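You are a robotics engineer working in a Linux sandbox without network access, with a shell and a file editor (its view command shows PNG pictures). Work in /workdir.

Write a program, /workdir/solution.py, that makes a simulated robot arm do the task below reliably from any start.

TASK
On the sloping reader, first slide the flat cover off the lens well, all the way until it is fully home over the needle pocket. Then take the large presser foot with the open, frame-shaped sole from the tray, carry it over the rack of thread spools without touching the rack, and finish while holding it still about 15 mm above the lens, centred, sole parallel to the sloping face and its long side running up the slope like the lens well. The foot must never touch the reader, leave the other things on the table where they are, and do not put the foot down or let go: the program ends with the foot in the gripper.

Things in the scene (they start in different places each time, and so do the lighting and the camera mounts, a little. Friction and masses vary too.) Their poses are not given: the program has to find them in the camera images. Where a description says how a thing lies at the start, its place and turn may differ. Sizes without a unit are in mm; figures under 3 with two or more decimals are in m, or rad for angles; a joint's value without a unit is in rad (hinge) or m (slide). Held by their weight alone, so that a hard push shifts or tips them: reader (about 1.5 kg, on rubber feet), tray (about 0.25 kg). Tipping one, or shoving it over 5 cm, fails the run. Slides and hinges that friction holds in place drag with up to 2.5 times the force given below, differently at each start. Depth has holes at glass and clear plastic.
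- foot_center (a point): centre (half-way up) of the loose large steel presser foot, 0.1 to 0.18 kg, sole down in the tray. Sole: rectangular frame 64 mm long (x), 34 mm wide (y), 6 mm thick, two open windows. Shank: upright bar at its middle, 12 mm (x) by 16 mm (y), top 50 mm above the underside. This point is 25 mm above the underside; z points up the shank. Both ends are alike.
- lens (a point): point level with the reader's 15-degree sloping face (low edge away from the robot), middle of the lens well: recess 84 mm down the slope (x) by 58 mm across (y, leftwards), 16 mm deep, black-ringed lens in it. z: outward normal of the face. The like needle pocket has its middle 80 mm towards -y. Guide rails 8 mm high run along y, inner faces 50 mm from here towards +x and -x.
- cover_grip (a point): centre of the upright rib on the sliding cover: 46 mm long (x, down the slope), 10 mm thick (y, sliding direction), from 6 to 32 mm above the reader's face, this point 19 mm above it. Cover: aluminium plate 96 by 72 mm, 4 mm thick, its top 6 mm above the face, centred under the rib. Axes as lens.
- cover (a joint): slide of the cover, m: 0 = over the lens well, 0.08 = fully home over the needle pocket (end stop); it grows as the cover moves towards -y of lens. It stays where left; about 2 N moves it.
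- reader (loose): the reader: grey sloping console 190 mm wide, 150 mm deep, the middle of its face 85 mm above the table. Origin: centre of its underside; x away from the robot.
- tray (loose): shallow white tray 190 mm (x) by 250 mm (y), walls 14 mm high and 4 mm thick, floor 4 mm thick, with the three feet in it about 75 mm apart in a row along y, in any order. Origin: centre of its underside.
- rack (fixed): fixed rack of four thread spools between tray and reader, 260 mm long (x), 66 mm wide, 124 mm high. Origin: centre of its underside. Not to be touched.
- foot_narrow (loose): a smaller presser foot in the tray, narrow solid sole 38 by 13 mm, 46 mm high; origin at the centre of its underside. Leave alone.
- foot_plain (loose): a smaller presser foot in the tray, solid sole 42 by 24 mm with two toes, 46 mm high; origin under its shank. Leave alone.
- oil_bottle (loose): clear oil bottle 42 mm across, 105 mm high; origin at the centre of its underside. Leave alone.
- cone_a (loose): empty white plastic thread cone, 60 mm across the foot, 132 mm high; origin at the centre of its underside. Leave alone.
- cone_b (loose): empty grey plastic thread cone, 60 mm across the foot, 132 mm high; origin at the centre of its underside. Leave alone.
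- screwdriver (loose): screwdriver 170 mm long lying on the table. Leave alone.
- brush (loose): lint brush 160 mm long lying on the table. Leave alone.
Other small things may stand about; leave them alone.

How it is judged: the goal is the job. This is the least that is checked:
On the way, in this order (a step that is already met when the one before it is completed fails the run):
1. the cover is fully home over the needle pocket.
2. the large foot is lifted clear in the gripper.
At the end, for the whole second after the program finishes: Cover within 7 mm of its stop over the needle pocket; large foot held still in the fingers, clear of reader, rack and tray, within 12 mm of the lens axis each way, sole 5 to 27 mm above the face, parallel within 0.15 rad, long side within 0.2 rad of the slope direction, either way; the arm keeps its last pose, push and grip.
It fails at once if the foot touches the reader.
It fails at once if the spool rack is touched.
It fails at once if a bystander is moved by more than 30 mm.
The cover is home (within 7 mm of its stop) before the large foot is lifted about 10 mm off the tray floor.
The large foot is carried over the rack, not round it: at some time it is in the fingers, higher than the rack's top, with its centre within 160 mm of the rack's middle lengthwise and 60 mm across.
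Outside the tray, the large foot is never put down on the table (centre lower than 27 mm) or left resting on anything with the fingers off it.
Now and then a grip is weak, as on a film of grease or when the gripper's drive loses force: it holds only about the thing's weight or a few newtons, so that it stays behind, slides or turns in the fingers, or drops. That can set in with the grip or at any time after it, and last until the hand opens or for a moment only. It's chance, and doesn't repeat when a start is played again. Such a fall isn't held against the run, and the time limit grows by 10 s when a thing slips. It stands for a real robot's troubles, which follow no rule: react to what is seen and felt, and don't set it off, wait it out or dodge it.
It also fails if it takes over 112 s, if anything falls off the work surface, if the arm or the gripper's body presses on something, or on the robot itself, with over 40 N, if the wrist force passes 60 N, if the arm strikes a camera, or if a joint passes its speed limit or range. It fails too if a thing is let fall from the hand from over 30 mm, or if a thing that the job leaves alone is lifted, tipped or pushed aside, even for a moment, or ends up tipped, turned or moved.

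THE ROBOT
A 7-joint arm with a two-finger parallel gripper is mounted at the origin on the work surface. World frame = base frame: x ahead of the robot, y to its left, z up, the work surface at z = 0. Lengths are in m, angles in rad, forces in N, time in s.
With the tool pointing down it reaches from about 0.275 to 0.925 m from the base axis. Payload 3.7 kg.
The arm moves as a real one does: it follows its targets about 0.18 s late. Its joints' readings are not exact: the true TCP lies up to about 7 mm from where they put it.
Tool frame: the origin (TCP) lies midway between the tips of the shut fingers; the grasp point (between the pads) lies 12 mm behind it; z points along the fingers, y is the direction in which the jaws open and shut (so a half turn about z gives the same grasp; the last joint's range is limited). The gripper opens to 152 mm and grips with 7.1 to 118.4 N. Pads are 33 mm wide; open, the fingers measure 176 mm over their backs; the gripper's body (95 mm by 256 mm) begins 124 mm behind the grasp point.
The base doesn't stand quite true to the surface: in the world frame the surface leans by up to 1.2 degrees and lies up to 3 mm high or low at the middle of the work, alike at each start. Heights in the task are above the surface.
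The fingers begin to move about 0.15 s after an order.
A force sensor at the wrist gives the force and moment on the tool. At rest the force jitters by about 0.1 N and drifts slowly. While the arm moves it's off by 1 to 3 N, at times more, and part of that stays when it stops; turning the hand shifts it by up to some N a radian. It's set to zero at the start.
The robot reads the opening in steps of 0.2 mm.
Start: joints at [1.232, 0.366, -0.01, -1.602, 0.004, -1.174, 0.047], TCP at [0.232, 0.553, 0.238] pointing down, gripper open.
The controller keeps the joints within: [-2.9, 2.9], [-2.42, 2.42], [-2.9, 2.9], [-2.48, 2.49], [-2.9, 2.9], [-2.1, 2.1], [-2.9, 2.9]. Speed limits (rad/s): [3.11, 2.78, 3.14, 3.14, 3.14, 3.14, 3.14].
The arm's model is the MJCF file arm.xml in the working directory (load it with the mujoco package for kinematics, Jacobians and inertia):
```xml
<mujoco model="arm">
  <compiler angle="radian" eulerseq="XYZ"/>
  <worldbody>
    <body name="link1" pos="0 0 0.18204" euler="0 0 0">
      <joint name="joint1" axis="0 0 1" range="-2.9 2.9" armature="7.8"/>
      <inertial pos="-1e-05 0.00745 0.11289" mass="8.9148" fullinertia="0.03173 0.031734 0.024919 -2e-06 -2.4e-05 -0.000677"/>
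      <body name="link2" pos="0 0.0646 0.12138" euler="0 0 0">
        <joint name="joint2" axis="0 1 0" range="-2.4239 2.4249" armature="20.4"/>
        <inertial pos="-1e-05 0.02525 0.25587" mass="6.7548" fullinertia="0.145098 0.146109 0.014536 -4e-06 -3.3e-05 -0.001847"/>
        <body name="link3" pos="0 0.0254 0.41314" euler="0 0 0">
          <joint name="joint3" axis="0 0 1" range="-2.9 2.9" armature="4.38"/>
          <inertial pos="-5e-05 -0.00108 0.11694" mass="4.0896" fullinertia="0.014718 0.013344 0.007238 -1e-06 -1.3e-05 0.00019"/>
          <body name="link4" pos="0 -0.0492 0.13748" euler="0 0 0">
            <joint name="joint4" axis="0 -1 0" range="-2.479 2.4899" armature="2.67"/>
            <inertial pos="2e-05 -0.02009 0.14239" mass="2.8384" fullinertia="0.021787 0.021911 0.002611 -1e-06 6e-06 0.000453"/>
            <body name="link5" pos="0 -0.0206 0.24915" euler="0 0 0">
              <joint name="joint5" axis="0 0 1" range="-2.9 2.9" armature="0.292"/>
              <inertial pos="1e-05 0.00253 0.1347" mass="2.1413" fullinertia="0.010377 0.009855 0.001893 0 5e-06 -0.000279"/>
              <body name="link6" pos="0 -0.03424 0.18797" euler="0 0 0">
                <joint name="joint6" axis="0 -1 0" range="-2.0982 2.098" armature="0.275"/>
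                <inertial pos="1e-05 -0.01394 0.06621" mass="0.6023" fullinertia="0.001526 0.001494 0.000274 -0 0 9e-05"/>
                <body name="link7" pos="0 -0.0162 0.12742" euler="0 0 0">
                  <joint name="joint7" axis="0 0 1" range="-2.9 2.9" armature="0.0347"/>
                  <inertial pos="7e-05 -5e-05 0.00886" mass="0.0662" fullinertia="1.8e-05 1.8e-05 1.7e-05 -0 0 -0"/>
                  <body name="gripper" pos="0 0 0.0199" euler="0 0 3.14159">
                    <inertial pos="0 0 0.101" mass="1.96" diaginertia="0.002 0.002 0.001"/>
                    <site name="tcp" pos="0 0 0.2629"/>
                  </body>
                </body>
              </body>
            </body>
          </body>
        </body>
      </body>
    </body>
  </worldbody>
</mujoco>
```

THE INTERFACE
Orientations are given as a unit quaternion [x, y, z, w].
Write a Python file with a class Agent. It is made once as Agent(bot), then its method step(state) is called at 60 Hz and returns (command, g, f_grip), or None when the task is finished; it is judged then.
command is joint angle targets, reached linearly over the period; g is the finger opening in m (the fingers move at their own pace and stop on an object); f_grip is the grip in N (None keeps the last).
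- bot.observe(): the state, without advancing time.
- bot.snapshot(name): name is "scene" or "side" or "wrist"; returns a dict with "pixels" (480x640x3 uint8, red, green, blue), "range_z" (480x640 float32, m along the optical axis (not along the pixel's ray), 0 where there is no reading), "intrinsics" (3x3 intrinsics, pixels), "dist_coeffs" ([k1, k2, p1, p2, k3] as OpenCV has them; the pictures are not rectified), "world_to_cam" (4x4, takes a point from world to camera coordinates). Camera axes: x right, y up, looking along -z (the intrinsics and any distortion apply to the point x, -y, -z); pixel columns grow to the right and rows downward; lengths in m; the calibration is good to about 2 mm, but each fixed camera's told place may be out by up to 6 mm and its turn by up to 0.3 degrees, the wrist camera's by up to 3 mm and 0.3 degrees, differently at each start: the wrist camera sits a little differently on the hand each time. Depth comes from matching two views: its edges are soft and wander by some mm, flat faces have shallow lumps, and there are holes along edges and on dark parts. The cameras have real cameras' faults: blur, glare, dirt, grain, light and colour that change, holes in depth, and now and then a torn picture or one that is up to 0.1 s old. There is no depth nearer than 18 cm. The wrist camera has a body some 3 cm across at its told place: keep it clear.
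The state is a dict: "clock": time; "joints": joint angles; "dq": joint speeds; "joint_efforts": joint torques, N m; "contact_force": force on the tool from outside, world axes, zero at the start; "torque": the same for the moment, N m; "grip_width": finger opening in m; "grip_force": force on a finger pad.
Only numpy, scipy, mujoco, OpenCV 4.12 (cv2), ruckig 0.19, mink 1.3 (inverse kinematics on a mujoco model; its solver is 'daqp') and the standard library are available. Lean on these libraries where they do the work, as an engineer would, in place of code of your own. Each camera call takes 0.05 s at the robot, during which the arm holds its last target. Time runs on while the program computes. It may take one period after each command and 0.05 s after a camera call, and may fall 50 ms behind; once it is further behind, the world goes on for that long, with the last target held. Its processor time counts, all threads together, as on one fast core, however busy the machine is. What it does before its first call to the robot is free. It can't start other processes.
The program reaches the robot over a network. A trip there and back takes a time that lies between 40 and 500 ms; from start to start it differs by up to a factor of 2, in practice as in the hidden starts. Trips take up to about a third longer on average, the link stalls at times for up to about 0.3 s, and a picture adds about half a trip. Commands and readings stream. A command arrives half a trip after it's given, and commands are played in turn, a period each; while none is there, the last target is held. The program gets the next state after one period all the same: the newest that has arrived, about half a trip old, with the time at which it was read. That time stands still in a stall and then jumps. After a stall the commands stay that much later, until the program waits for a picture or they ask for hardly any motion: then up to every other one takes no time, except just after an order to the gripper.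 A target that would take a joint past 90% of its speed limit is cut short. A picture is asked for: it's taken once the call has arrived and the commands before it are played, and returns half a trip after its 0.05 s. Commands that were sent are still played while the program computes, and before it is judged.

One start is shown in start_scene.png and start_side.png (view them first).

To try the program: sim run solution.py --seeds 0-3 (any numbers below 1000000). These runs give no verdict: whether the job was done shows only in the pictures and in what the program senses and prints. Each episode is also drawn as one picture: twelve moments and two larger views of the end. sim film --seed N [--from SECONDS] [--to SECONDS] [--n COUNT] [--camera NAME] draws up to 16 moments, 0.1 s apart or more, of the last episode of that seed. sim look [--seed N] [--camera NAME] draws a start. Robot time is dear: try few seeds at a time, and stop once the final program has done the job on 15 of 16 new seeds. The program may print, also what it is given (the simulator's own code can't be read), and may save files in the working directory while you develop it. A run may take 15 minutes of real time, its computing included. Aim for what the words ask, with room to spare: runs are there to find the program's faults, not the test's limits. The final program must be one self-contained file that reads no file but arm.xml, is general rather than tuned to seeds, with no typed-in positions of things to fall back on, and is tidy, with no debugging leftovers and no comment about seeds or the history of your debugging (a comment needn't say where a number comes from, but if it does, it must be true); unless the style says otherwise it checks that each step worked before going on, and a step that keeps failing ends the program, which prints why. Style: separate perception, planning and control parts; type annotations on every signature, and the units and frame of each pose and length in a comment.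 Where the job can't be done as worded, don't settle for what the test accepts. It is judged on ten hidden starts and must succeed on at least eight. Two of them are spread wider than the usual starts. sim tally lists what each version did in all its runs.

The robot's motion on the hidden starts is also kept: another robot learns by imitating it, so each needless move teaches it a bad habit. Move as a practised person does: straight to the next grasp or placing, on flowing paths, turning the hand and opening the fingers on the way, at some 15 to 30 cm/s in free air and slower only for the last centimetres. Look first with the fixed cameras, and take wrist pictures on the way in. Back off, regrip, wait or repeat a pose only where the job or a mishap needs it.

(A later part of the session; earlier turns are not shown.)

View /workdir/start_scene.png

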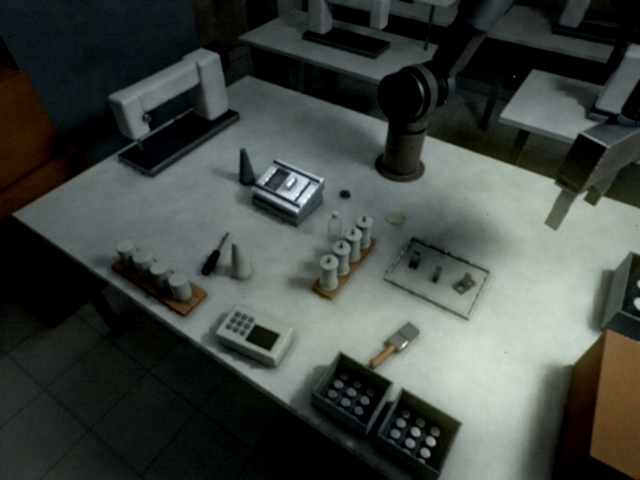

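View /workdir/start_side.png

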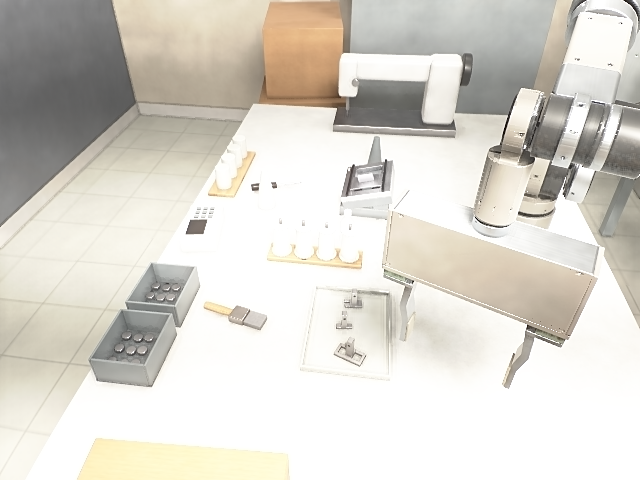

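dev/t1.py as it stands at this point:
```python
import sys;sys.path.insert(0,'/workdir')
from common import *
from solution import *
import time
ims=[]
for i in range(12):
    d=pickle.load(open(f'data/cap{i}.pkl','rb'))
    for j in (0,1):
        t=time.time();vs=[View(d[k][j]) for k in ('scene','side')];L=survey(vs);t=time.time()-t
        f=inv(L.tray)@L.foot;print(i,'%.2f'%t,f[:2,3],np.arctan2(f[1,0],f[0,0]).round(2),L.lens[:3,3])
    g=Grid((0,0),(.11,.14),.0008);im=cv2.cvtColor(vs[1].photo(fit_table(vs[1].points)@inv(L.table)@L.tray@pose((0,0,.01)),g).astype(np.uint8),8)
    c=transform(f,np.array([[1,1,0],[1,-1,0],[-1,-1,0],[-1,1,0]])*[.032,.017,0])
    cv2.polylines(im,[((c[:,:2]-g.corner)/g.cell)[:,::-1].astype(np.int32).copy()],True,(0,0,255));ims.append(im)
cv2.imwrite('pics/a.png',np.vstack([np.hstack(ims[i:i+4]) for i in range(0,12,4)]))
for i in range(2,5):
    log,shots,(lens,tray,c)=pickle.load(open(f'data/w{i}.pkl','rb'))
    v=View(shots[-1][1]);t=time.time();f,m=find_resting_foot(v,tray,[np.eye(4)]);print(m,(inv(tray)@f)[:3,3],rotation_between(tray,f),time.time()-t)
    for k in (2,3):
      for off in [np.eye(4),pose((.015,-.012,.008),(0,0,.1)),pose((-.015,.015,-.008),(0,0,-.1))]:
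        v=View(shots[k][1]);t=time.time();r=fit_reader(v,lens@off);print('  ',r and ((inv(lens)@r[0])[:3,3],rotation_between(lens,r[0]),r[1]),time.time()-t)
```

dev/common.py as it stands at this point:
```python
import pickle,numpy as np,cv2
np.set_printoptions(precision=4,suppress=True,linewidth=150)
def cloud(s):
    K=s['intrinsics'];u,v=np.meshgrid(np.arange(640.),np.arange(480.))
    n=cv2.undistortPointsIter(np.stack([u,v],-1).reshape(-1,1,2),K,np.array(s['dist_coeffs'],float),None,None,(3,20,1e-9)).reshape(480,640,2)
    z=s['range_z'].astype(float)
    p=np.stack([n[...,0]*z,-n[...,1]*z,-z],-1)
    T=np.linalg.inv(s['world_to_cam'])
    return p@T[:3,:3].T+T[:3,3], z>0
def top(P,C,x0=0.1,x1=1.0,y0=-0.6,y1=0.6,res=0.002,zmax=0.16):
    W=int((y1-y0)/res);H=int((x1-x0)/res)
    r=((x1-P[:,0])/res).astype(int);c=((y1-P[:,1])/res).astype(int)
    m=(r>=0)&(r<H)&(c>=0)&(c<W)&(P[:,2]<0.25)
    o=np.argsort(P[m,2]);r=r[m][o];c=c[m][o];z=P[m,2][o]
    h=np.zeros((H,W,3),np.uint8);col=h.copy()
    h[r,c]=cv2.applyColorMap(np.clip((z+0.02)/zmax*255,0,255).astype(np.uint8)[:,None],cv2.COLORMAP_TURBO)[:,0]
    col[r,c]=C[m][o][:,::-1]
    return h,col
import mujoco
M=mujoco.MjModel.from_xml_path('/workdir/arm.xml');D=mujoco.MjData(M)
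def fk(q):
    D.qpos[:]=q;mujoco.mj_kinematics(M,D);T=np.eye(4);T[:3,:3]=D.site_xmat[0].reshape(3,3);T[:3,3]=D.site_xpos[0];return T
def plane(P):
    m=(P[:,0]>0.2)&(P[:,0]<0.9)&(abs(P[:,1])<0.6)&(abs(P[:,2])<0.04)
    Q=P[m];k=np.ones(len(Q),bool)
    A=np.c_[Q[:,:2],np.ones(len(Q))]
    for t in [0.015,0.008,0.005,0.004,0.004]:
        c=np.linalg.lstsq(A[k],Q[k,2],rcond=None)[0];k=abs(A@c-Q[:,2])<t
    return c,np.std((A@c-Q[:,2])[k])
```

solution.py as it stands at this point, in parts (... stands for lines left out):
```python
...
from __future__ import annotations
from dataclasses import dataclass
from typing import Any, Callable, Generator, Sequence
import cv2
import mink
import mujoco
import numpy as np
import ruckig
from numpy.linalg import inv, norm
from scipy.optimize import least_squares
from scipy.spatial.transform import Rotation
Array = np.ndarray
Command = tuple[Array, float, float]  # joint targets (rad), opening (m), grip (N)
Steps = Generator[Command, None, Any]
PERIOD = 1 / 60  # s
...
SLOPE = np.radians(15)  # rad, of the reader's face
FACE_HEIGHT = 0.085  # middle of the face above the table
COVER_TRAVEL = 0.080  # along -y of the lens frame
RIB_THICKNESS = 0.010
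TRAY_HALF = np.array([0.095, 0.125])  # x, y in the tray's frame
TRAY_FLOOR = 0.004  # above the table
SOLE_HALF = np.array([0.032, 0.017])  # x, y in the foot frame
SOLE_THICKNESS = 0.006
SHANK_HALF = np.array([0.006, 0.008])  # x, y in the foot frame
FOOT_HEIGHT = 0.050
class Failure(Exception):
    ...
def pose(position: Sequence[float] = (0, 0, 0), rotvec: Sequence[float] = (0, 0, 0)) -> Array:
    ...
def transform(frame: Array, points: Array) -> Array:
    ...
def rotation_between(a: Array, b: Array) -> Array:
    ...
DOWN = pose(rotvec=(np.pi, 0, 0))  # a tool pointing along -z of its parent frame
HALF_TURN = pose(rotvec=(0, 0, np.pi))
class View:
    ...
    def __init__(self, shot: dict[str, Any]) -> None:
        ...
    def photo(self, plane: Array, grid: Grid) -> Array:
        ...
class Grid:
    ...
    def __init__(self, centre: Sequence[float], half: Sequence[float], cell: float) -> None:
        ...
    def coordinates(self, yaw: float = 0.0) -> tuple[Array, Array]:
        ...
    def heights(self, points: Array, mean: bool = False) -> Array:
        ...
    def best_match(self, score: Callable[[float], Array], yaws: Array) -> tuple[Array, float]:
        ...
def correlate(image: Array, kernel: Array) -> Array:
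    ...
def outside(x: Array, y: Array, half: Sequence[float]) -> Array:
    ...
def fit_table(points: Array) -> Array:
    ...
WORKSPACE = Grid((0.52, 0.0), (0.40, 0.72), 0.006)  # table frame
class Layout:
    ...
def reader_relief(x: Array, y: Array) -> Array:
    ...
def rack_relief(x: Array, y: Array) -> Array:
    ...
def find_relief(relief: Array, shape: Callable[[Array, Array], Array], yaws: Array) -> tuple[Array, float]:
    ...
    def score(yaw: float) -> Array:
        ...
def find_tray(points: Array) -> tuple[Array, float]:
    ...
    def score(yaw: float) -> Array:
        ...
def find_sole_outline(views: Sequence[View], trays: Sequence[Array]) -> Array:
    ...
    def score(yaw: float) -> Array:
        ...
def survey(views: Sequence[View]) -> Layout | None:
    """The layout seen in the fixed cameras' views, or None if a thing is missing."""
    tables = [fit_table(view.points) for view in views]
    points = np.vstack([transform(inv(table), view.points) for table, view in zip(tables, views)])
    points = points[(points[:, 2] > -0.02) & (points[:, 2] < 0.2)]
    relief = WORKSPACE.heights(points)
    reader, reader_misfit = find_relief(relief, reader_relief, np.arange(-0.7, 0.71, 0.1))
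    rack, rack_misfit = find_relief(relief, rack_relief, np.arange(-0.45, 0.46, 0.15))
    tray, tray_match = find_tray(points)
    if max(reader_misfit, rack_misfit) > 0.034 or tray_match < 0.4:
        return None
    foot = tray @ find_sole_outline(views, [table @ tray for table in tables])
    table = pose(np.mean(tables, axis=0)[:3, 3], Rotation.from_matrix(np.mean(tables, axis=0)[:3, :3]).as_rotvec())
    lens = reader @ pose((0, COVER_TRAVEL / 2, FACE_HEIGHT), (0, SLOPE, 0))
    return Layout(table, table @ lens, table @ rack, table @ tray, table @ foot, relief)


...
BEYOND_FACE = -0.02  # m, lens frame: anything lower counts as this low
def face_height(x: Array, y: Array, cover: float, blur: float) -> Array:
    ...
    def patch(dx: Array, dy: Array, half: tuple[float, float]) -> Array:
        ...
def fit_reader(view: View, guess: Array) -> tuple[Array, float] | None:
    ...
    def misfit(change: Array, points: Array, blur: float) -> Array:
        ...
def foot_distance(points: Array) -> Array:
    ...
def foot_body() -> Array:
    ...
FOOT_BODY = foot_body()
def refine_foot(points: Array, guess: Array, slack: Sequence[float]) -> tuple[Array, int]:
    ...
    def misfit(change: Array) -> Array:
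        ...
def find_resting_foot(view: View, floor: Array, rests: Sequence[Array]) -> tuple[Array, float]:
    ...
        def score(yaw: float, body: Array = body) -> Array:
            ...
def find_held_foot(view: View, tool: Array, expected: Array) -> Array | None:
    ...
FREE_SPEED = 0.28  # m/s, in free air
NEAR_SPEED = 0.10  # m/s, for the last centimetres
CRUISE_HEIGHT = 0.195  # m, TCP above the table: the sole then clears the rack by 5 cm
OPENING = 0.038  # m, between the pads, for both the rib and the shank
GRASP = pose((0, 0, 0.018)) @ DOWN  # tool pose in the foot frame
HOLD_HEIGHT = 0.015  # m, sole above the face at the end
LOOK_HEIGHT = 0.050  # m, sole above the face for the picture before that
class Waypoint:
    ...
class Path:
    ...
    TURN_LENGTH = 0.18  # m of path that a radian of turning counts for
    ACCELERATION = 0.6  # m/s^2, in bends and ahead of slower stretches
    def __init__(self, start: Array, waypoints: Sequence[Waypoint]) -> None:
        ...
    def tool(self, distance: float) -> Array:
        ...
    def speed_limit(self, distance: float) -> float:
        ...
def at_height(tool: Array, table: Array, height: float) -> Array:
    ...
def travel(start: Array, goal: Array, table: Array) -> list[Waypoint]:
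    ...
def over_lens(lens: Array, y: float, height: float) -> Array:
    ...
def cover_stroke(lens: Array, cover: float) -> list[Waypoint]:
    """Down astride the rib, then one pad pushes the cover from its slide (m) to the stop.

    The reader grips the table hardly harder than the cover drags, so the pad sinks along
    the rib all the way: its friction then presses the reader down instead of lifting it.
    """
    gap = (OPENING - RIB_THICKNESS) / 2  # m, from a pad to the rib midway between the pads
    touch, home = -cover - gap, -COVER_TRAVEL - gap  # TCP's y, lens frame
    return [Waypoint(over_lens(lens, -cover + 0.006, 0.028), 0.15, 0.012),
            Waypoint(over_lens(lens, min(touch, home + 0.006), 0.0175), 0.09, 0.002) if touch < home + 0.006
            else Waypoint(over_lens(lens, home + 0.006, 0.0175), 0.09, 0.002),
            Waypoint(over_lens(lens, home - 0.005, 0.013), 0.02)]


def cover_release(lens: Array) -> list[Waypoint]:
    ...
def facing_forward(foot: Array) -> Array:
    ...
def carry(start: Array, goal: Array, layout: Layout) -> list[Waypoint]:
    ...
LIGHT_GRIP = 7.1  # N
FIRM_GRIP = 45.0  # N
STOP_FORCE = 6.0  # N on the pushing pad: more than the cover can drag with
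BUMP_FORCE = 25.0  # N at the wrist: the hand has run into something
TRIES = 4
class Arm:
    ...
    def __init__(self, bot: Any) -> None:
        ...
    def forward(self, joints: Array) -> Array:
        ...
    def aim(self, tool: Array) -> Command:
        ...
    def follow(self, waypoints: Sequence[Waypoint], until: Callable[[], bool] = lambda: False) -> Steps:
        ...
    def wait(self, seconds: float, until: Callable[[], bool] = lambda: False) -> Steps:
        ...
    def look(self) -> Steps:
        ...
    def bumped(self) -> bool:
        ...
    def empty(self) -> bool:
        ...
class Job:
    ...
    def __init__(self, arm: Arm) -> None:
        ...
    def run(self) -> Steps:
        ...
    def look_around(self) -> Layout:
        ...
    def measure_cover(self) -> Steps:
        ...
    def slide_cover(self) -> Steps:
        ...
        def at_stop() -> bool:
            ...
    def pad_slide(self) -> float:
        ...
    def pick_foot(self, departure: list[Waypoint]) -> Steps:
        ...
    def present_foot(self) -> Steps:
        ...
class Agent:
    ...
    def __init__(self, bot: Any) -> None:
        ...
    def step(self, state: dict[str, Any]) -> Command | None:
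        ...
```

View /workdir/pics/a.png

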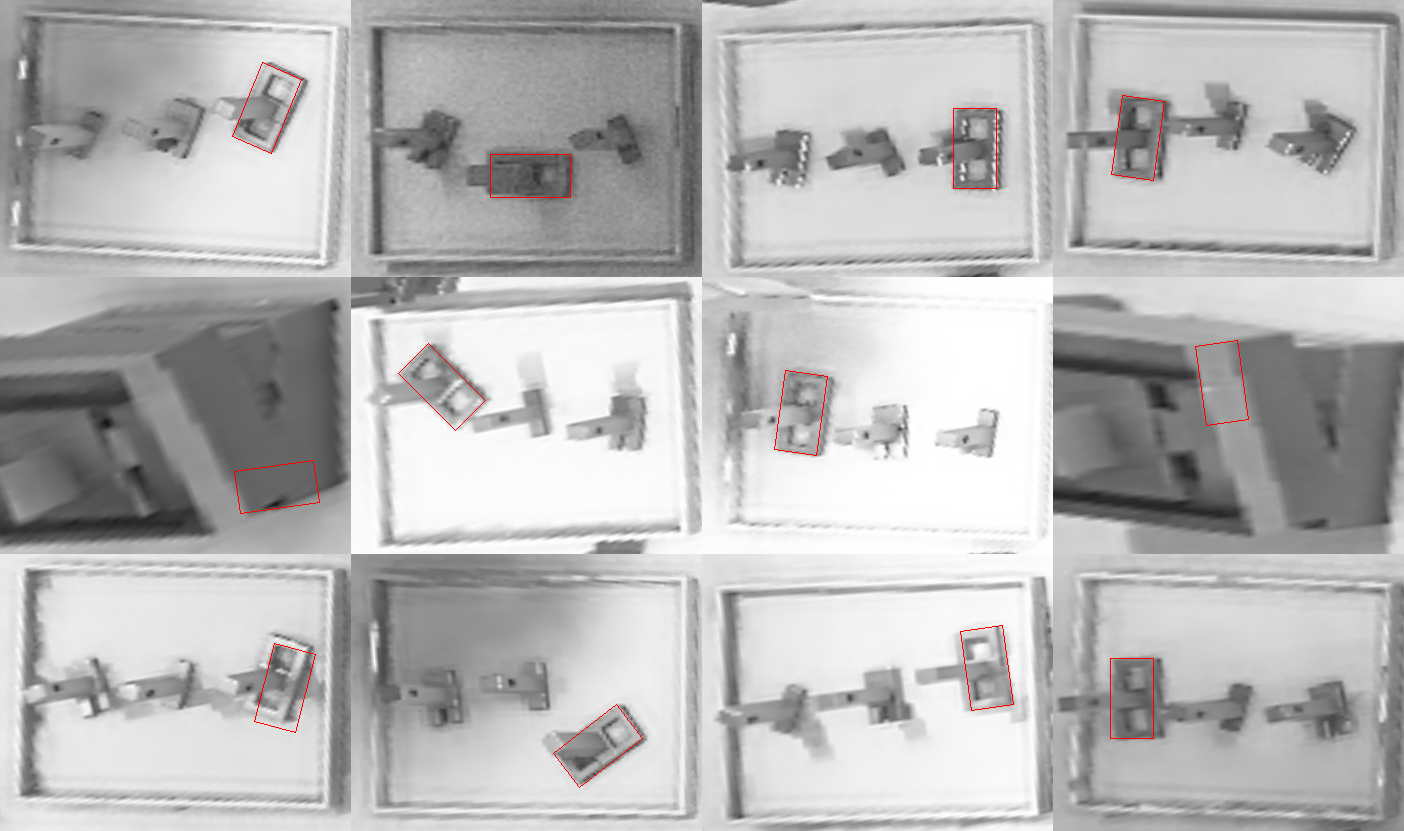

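```bash
cd /workdir; python - <<'E'
s=open('solution.py').read()
s=s.replace("""    tray, tray_match = find_tray(points)
""","""    across = transform(inv(rack), points)[:, 1] * np.sign((inv(rack) @ reader)[1, 3])
    tray, tray_match = find_tray(points[(across < -0.035) & (points[:, 2] < 0.06)])
""")
s=s.replace("""Waypoint(over_lens(lens, min(touch, home + 0.006), 0.0175), 0.09, 0.002) if touch < home + 0.006
            else Waypoint(over_lens(lens, home + 0.006, 0.0175), 0.09, 0.002),""","""Waypoint(over_lens(lens, home + 0.006, 0.0175), 0.09, 0.002),""")
s=s.replace("touch, home = -cover - gap, -COVER_TRAVEL - gap  # TCP's y, lens frame","home = -COVER_TRAVEL - gap  # m, TCP's y in the lens frame with the cover at its stop")
open('solution.py','w').write(s)
E
OMP_NUM_THREADS=1 python dev/t1.py | head -24 | grep -E "^(4|7) "
cat > dev/rec.py <<'E'
import sys,os,pickle,time;sys.path.insert(0,'/workdir')
import numpy as np
import solution
np.set_printoptions(precision=4,suppress=True,linewidth=160)
class Bot:
    def __init__(s,bot,rec): s.bot=bot;s.rec=rec
    def observe(s): return s.bot.observe()
    def snapshot(s,k):
        x=s.bot.snapshot(k);s.rec(('shot',k,x,s.bot.observe()));return x
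class Agent:
    def __init__(s,bot):
        s.name='r%06d'%(int(time.time()*1000)%10**9//7%10**6);s.f=open(f'/workdir/data/{s.name}.pkl','wb',buffering=0);print(s.name)
        s.a=solution.Agent(Bot(bot,s.rec))
    def rec(s,x): s.f.write(pickle.dumps(x))
    def step(s,st):
        c=s.a.step(st);s.rec(('step',st,c));return c
E
cat >> dev/common.py <<'E'
def load(name):
    f=open(f'/workdir/data/{name}.pkl','rb');steps=[];shots=[]
    while True:
        try: x=pickle.load(f)
        except Exception: break
        (steps if x[0]=='step' else shots).append(x[1:])
    return steps,shots
E
sim run dev/rec.py --seeds 2-4
```

```text
4 0.48 [-0.008  -0.0704] 3.01 [ 0.4387 -0.3463  0.0751]
4 0.48 [-0.008  -0.0704] 3.01 [ 0.4387 -0.3403  0.0754]
7 0.45 [-0.008   0.0064] 2.75 [ 0.4525 -0.3036  0.0804]
7 0.45 [-0.0096  0.    ] 2.88 [ 0.4585 -0.3036  0.0802]
seed 2: ran (23.01 s, 0.94 s of it while the program computed)
  peaks (forces smoothed over 0.04 s; joint_speed as a share of its limit): {'wrist_N': 11.71, 'joint_speed': 0.22}
  printed:
    r723119
    cover 0.012249645576875483
    foot 0.6585944145917892 [-0.0125 -0.0094 -0.0022] [0.0021 0.0002 3.0778]
    grip 0.01564 45.127485394477844
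    reader shift [-0.0001 -0.0033  0.    ] cover 0.07983258803987052
    held [0.0006 0.0001 0.0032] [-0.0004  0.0052 -0.0008] error [0.002  0.0041 0.0402] [-0.0017  0.0005  0.0028]
    reader shift [-0.0002 -0.0004  0.0002] cover 0.08005937601489871
    held [-0.0006  0.001   0.0005] [0.0006 0.0091 0.0004] error [-0.0008  0.0011 -0.0027] [-0.0016  0.0033  0.0007]
seed 3: ran (23.87 s, 0.92 s of it while the program computed)
  peaks (forces smoothed over 0.04 s; joint_speed as a share of its limit): {'wrist_N': 16.56, 'joint_speed': 0.21}
  printed:
    r723130
    cover 0.002923592826215742
    foot 0.7234187424182892 [ 0.0041  0.0017 -0.0035] [ 0.0002 -0.0025  0.0175]
    grip 0.01564 38.22467029094696
    reader shift [-0.0003 -0.0026  0.0001] cover 0.08022813641271935
    held [0.0012 0.0006 0.0047] [-0.0001  0.0099  0.    ] error [0.002  0.0036 0.0407] [-0.0048  0.0079  0.0022]
    reader shift [-0.0002 -0.0003  0.0001] cover 0.08048964769365426
    held [-0.      0.0006  0.0025] [0.0023 0.0116 0.0003] error [-0.0011 -0.0001 -0.0021] [ 0.0014 -0.     -0.0006]
seed 4: ran (21.92 s, 0.83 s of it while the program computed)
  peaks (forces smoothed over 0.04 s; joint_speed as a share of its limit): {'wrist_N': 12.16, 'joint_speed': 0.38}
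  printed:
    r723106
    cover 0.015324955452008482
    foot 0.7215217053890228 [-0.0016  0.006  -0.0069] [ 0.0014  0.0008 -0.0013]
    grip 0.015870000000000002 42.6756888628006
    reader shift [-0.0003 -0.0028 -0.0001] cover 0.08112576288333437
    held [0.0006 0.0022 0.0048] [-0.0017 -0.0053  0.0003] error [0.0013 0.0063 0.0415] [-0.0017 -0.0073  0.0025]
    reader shift [-0.0002 -0.0005  0.0004] cover 0.08036948290398173
    held [-0.0004 -0.0002  0.0025] [0.0006 0.0009 0.0001] error [-0.001  -0.0023 -0.0024] [ 0.0019  0.0055 -0.0021]
seed 2 drawn, picture: /workdir/pics/film_22_2.png
seed 3 drawn, picture: /workdir/pics/film_22_3.png
seed 4 drawn, picture: /workdir/pics/film_22_4.png
3 run
```

View /workdir/pics/film_22_2.png

```bash
cd /workdir; cat > dev/t2.py <<'E'
import sys;sys.path.insert(0,'/workdir')
from common import *
from solution import *
np.set_printoptions(precision=1,suppress=True,linewidth=150)
steps,shots=load(sys.argv[1]);t0,t1,k=map(float,sys.argv[2:5])
L=survey([View(shots[i][1]) for i in (0,1)]);lens,c=fit_reader(View(shots[2][1]),L.lens)
F=lens if len(sys.argv)<6 else L.table
print([(s[0],s[2]['clock']) for s in shots])
for st,cm in steps[:-1:int(k)]:
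    if t0<st['clock']<t1:
        print('%.2f'%st['clock'],(inv(F)@fk(st['joints']))[:3,3]*1000,(inv(F)@fk(cm[0]))[:3,3]*1000,F[:3,:3].T@st['contact_force'],round(st['grip_width']*1000,1),round(st['grip_force'],1),cm[1])
E
python dev/t2.py r723119 6.5 10.5 5; python dev/t2.py r723119 10.5 23 10 t
cat > dev/t3.py <<'E'
import sys;sys.path.insert(0,'/workdir')
from common import *
from solution import *
rows=[]
for n in sys.argv[1:]:
    steps,shots=load(n);r=[]
    for k,s,st in shots[-2:]:
        P,m=cloud(s);P=transform(inv(fk(st['joints'])),P)
        h=cv2.applyColorMap(np.clip((P[...,2]+0.03)/0.09*255,0,255).astype(np.uint8),cv2.COLORMAP_TURBO);h[~m]=0
        r+=[cv2.resize(a[170:330,235:395],None,fx=3,fy=3,interpolation=cv2.INTER_CUBIC) for a in (s['pixels'][:,:,::-1],h)]
    rows.append(np.hstack(r))
cv2.imwrite('pics/b.png',np.vstack(rows))
E
python dev/t3.py r723119 r723130 r723106
```

View /workdir/pics/b.png

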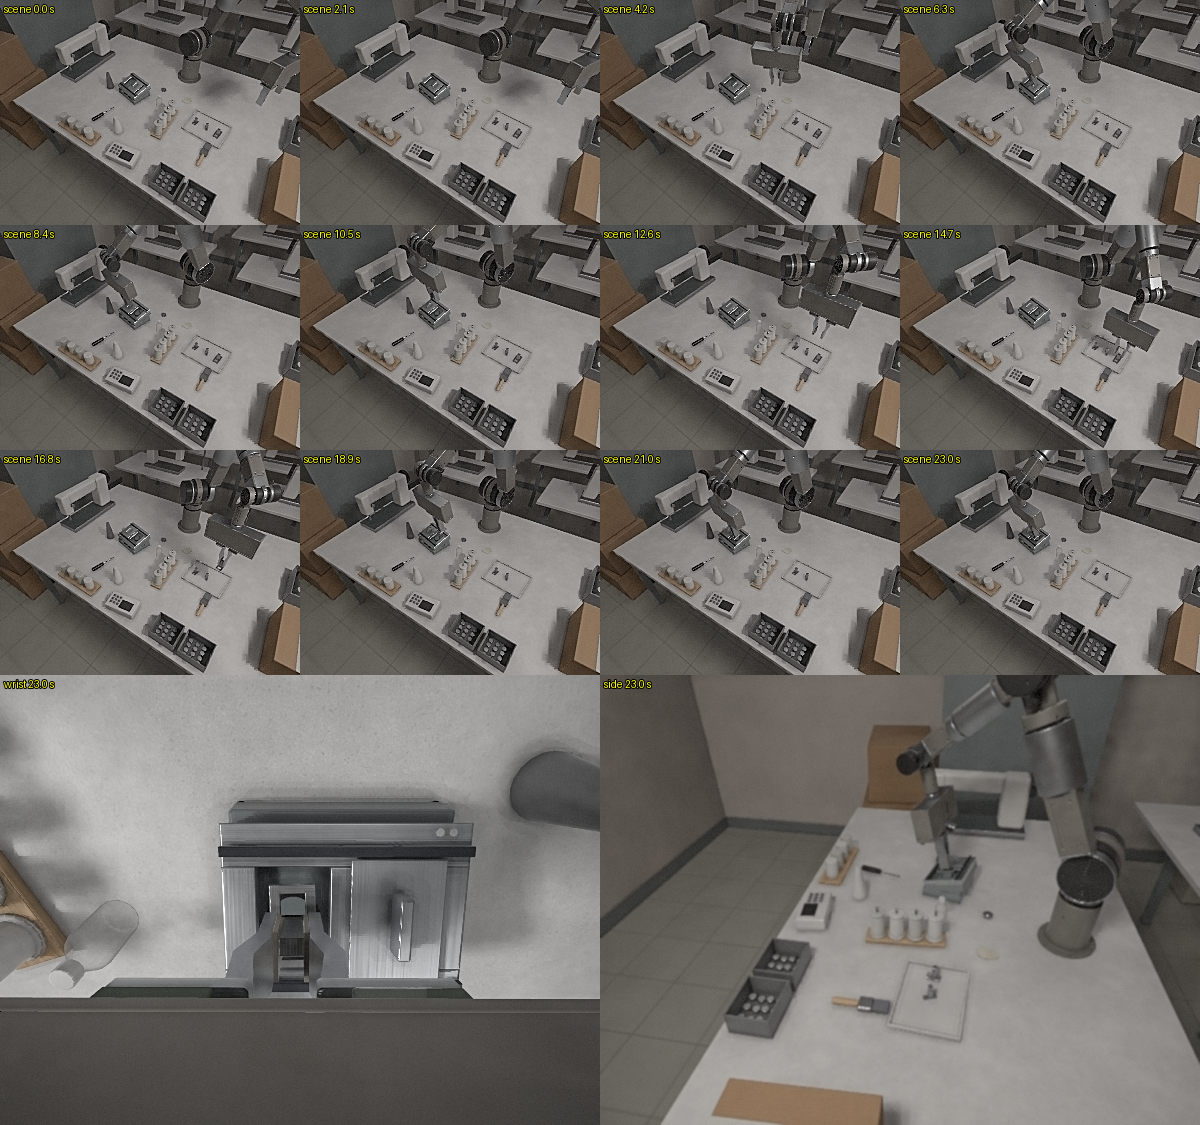

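```text
[('scene', 0.4167), ('side', 1.1), ('wrist', 5.9167), ('wrist', 13.4167), ('wrist', 19.6333), ('wrist', 21.3917)]
6.58 [ 7.7  6.3 70.8] [  0.3 -10.5  28.9] [ 0.1 -0.4 -0.2] 38.0 0.0 0.038
6.68 [ 7.7  6.2 70.3] [ -0.  -17.5  26.6] [-0.2 -0.1  0.2] 38.0 0.0 0.038
6.77 [ 7.5  5.3 67.8] [ -0.  -24.9  25.6] [1.  0.5 1.3] 38.0 0.0 0.038
6.86 [ 6.3  3.2 60.7] [ -0.  -32.4  24.6] [0.7 0.3 1.6] 38.0 0.0 0.038
6.94 [ 4.3  0.6 51.3] [ -0.  -39.8  23.7] [0.3 0.3 0.8] 38.0 0.0 0.038
7.03 [ 2.2 -2.  42.2] [ -0.  -47.2  22.7] [-0.1  0.6 -1. ] 38.0 0.0 0.038
7.11 [ 1.  -4.7 35.8] [ -0.  -54.7  21.8] [0.  0.5 0.3] 38.0 0.0 0.038
7.19 [ 0.5 -8.5 31.4] [ -0.  -62.1  20.8] [ 0.2  0.5 -0.2] 38.0 0.0 0.038
7.27 [  0.2 -13.4  28.8] [ -0.  -69.6  19.9] [-0.4 -0.5  0.8] 38.0 0.0 0.038
7.35 [  0.2 -20.1  26.9] [ -0.  -77.   18.9] [-0.7  0.1 -0.4] 38.0 0.0 0.038
7.46 [ -0.7 -28.7  24.6] [ -0.  -82.9  18.1] [1.5 5.7 3.8] 38.0 2.6 0.038
7.54 [ -1.7 -35.6  22.9] [ -0.  -84.4  18. ] [1.3 4.9 4. ] 38.0 2.6 0.038
7.58 [ -2.3 -39.2  21.9] [ -0.  -84.9  17.9] [1.8 4.7 5.1] 38.0 2.6 0.038
7.66 [ -3.6 -45.5  20.2] [ -0.  -88.   17.4] [2.5 4.9 4.5] 38.0 2.6 0.038
7.74 [ -4.8 -52.5  18.4] [ -0.  -90.8  16.4] [1.3 4.8 3.6] 38.0 2.6 0.038
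7.75 [ -4.9 -53.3  18.3] [ -0.  -90.7  16.4] [1.2 5.  3.3] 38.0 2.6 0.038
7.83 [ -5.2 -60.6  17.3] [ -0.  -91.2  16.2] [0.3 3.3 4.3] 38.0 2.6 0.038
8.04 [ -5.3 -77.5  15.2] [ -0.  -92.7  15.6] [-1.8  4.7  4.2] 38.0 2.5 0.038
8.10 [ -5.1 -80.4  15.1] [ -0.  -94.3  14.9] [-4.4  4.2  3.1] 38.0 2.5 0.038
8.18 [ -4.7 -83.1  15.1] [ -0.  -95.8  14.3] [-4.6  4.3  1.8] 38.0 2.5 0.038
8.26 [ -4.5 -85.5  14.9] [ -0.  -97.4  13.7] [-3.1  4.8  3.3] 38.0 2.5 0.038
8.34 [ -4.1 -87.8  14.6] [ -0.  -98.8  13.1] [-3.1  4.4  3.6] 38.0 2.4 0.038
8.45 [ -3.8 -89.3  14.5] [  0. -99.  13.] [-2.7  4.4  3.2] 38.0 2.4 0.038
8.53 [ -3.5 -90.4  14.3] [  0. -99.  13.] [-2.8  5.   3.7] 38.0 2.4 0.038
8.62 [ -3.1 -91.8  13.9] [  0. -99.  13.] [-2.3  4.3  3.4] 38.0 2.4 0.038
8.70 [ -2.7 -93.3  13.4] [  0. -99.  13.] [-1.8  4.6  4.1] 38.0 2.4 0.038
8.79 [ -2.4 -94.7  13. ] [ -0.  -98.6  13.1] [-2.   7.3  7.5] 38.2 4.0 0.038
8.88 [ -2.2 -95.8  12.6] [ -0.  -94.2  13.9] [-2.   7.4  6.9] 38.2 4.1 0.038
8.92 [ -2.1 -96.2  12.3] [ -0.  -85.2  15.6] [-1.9  8.1  7.2] 38.2 4.3 0.038
9.00 [ -2.  -96.7  12. ] [ -0.  -78.1  21.4] [-1.9  8.2  7.2] 38.2 4.2 0.038
9.08 [ -2.  -96.9  12. ] [ -0.  -76.8  32. ] [-1.7  8.4  7.2] 38.2 4.2 0.038
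9.17 [ -2. -97.  12.] [ -0.  -75.4  47.8] [-1.9  8.3  7.4] 38.2 4.3 0.038
9.22 [ -2.  -97.   11.9] [ -1.6 -74.4  66.7] [-1.8  8.3  7.3] 38.2 4.2 0.038
9.30 [ -2. -97.  12.] [ -5.  -74.1  83.2] [-1.8  8.2  7.3] 38.2 4.2 0.038
9.44 [ -1.  -94.9  12.2] [ -8.4 -71.5  93.3] [ 0.5 -1.2  0.2] 38.0 0.0 0.038
9.53 [  0.4 -89.4  14. ] [-10.9 -66.2  97.7] [ 2.1 -0.5 -2.2] 38.0 0.0 0.038
9.62 [ -1.9 -84.7  21.8] [-13.5 -58.7 101. ] [-1.  -1.1 -2.1] 38.0 0.0 0.038
9.62 [ -1.9 -84.7  21.8] [-17.4 -45.6 103.9] [-1.  -1.1 -2.1] 38.0 0.0 0.038
9.78 [ -0.6 -78.3  45.3] [-22.4 -26.2 105.3] [-0.3 -1.  -1.5] 38.0 0.0 0.038
9.88 [ -1.8 -77.   61.4] [-27.7  -3.7 105.1] [-0.2  0.4 -0.7] 38.0 0.0 0.038
9.96 [ -3.7 -76.3  76.1] [-32.7  19.  103.8] [ 0.1 -1.6  1.9] 38.0 0.0 0.038
10.03 [ -5.5 -74.9  84.8] [-37.7  41.6 102.6] [-1.   0.2  1.9] 38.0 0.0 0.038
10.11 [ -8.2 -71.1  91.9] [-42.7  64.3 101.3] [ 0.4 -1.5  0.6] 38.0 0.0 0.038
10.18 [ -9.9 -66.8  96.2] [-47.7  87.  100. ] [-0.6 -1.2 -0.2] 38.0 0.0 0.038
10.26 [ -9.8 -59.  102.4] [-52.7 109.7  98.7] [ 1.1 -3.1  2. ] 38.0 0.0 0.038
10.36 [-15.2 -41.9 105.9] [-57.7 132.4  97.4] [ 1.  -2.9  1. ] 38.0 0.0 0.038
10.44 [-22.9 -22.2 106.8] [-62.6 155.   96.1] [-0.9 -1.1  0. ] 38.0 0.0 0.038
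[('scene', 0.4167), ('side', 1.1), ('wrist', 5.9167), ('wrist', 13.4167), ('wrist', 19.6333), ('wrist', 21.3917)]
10.61 [ 415.7 -181.   197.6] [420.6   2.7 195. ] [ 0.6 -1.  -0.8] 38.0 0.0 0.038
10.70 [ 416.6 -155.6  197.9] [422.1  49.2 195. ] [ 0.7  2.1 -0.1] 38.0 0.0 0.038
10.88 [ 418.2 -106.8  198. ] [423.6  95.7 195. ] [-1.2 -0.1  1.3] 38.0 0.0 0.038
11.12 [420.4 -37.1 198. ] [425.1 142.2 195. ] [-1.   0.3  0.6] 38.0 0.0 0.038
11.28 [421.7   4.7 197.9] [426.6 188.7 195. ] [-0.4  1.   0.8] 38.0 0.0 0.038
11.46 [423.2  55.8 197.9] [428.2 235.1 195. ] [0.3 0.1 0.5] 38.0 0.0 0.038
11.62 [423.   96.8 197.3] [429.7 281.6 195. ] [ 1.   0.  -1.2] 38.0 0.0 0.038
11.76 [419.7 133.2 196.2] [431.2 327.9 195. ] [0. 1. 0.] 38.0 0.0 0.038
11.93 [421.5 181.8 199.3] [432.3 362.9 189.8] [ 0.5 -0.4  2. ] 38.0 0.0 0.038
12.08 [422.  224.8 199.5] [433.2 388.8 173.4] [ 0.2  1.2 -0.2] 38.0 0.0 0.038
12.26 [422.8 274.  199.5] [433.7 404.5 141.7] [ 1.1 -1.3 -0.4] 38.0 0.0 0.038
12.43 [424.3 321.5 199.3] [433.8 407.2 108.9] [0.1 1.1 0.5] 38.0 0.0 0.038
12.62 [425.5 362.5 192.8] [433.8 407.2  99. ] [-1.4 -1.5  1.8] 38.0 0.0 0.038
12.77 [429.8 385.2 177.5] [433.8 407.2  99. ] [0.7 0.8 2. ] 38.0 0.0 0.038
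13.73 [434.  407.5  99.5] [431.7 405.9  95.2] [-0.  -0.1 -0. ] 38.0 0.0 0.038
13.88 [433.8 407.4  99.2] [422.5 400.3  75.5] [-0.  -0.2 -0.2] 38.0 0.0 0.038
14.07 [433.8 407.3  99.1] [420.5 399.1  58.1] [ 0.1 -0.3 -0. ] 38.0 0.0 0.038
14.23 [433.4 406.8  97.5] [420.5 399.1  45.6] [0.  0.4 0.7] 38.0 0.0 0.038
14.40 [427.6 402.7  85.2] [420.5 399.1  28.9] [ 0.4 -1.3 -0.2] 38.0 0.0 0.038
14.57 [421.9 398.7  65.7] [420.5 399.1  19.8] [-1.4  0.3 -0. ] 38.0 0.0 0.038
14.73 [421.5 398.5  52.2] [420.5 399.1  19.8] [-0.3 -0.   0.8] 38.0 0.0 0.0
14.91 [421.3 398.9  36.3] [420.5 399.1  19.8] [-1.1 -0.1  0.3] 38.0 0.0 0.0
15.07 [420.3 398.4  23.2] [420.5 399.1  19.8] [-0.7 -0.4 -0.4] 38.0 0.0 0.0
15.17 [420.2 398.5  20.3] [420.5 399.1  19.8] [-0.6 -0.  -0.7] 37.7 0.0 0.0
15.32 [420.6 399.2  20. ] [420.5 399.1  19.8] [-0.2 -0.   1.5] 15.6 45.0 0.0
15.52 [420.6 399.2  20. ] [420.4 399.1  30.3] [-0.4 -0.4  1.5] 15.6 45.0 0.0
15.72 [420.6 399.2  20. ] [420.4 399.1  65. ] [-0.4 -0.4  1.4] 15.6 45.0 0.0
15.90 [420.6 399.2  20. ] [420.4 399.1 111.5] [-0.4 -0.1  1.3] 15.6 45.0 0.0
16.07 [419.7 398.3  20.4] [420.5 394.7 148.2] [ 0.3  0.7 -3.9] 15.6 45.0 0.0
16.23 [413.7 393.3  37.6] [420.8 379.6 174.6] [-0.6 -1.5 -3.6] 15.6 45.0 0.0
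16.32 [414.2 395.   59.2] [421.3 350.  191.3] [-0.  -0.1 -1.4] 15.6 45.0 0.0
16.56 [413.7 397.7 121.6] [422.1 304.6 195. ] [ 0.1 -1.6 -0.5] 15.6 45.0 0.0
16.70 [412.9 392.8 147.4] [422.9 258.2 195. ] [-1.8  0.8 -1. ] 15.6 45.0 0.0
16.79 [413.3 384.4 161. ] [423.7 211.7 195. ] [-0.8 -0.2 -1.6] 15.6 45.0 0.0
16.98 [420.4 357.8 186.5] [424.5 165.2 195. ] [1.1 1.5 0.6] 15.6 45.0 0.0
17.19 [424.8 307.5 196.2] [425.3 118.7 195. ] [-1.3 -2.2 -0.9] 15.6 45.0 0.0
17.40 [425.7 263.8 196. ] [426.1  72.2 195. ] [-0.1  1.  -1.3] 15.6 45.0 0.0
17.57 [427.1 218.3 196.3] [426.9  25.7 195. ] [ 1.1  0.5 -1.4] 15.6 45.0 0.0
17.62 [427.6 202.  196.3] [427.7 -20.8 195. ] [-0.2 -1.   0.3] 15.6 45.0 0.0
17.91 [429.7 122.7 196.3] [428.5 -67.3 195. ] [-0.7 -1.4 -1. ] 15.6 45.0 0.0
18.07 [430.3  77.6 197.9] [ 429.3 -113.8  195. ] [ 0.   0.4 -0.3] 15.6 45.0 0.0
18.24 [426.3  32.2 197.7] [ 430.1 -158.7  193. ] [ 0.8  0.2 -1.6] 15.6 45.0 0.0
18.39 [427.1  -9.5 197.4] [ 430.6 -187.2  184.8] [ 0.1 -2.3 -2.4] 15.6 45.0 0.0
18.56 [428.5 -55.8 197.4] [ 430.9 -203.5  170. ] [-0.   1.3 -2.2] 15.6 45.0 0.0
18.62 [428.9 -72.  197.5] [ 431.  -207.3  153.3] [-1.1 -0.7 -1.6] 15.6 45.0 0.0
18.85 [ 430.9 -135.9  196.3] [ 431.  -207.3  151.8] [ 1.4 -0.3 -1.7] 15.6 45.0 0.0
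19.88 [ 431.7 -207.3  152.6] [ 430.7 -207.3  151. ] [-0.5 -0.1 -1.4] 15.6 45.0 0.0
20.02 [ 431.4 -207.3  152.5] [ 427.6 -207.5  141. ] [-0.4 -0.2 -1.1] 15.6 45.0 0.0
20.22 [ 430.9 -207.3  151.6] [ 424.2 -207.8  129.9] [-0.4 -0.2 -1.7] 15.6 45.0 0.0
20.39 [ 430.9 -207.4  150.6] [ 420.8 -208.   118.8] [ 0.3 -0.1 -1.3] 15.6 45.0 0.0
20.50 [ 429.7 -207.4  146.4] [ 419.7 -208.1  115.2] [-0.2  0.5 -1.3] 15.6 45.0 0.0
```

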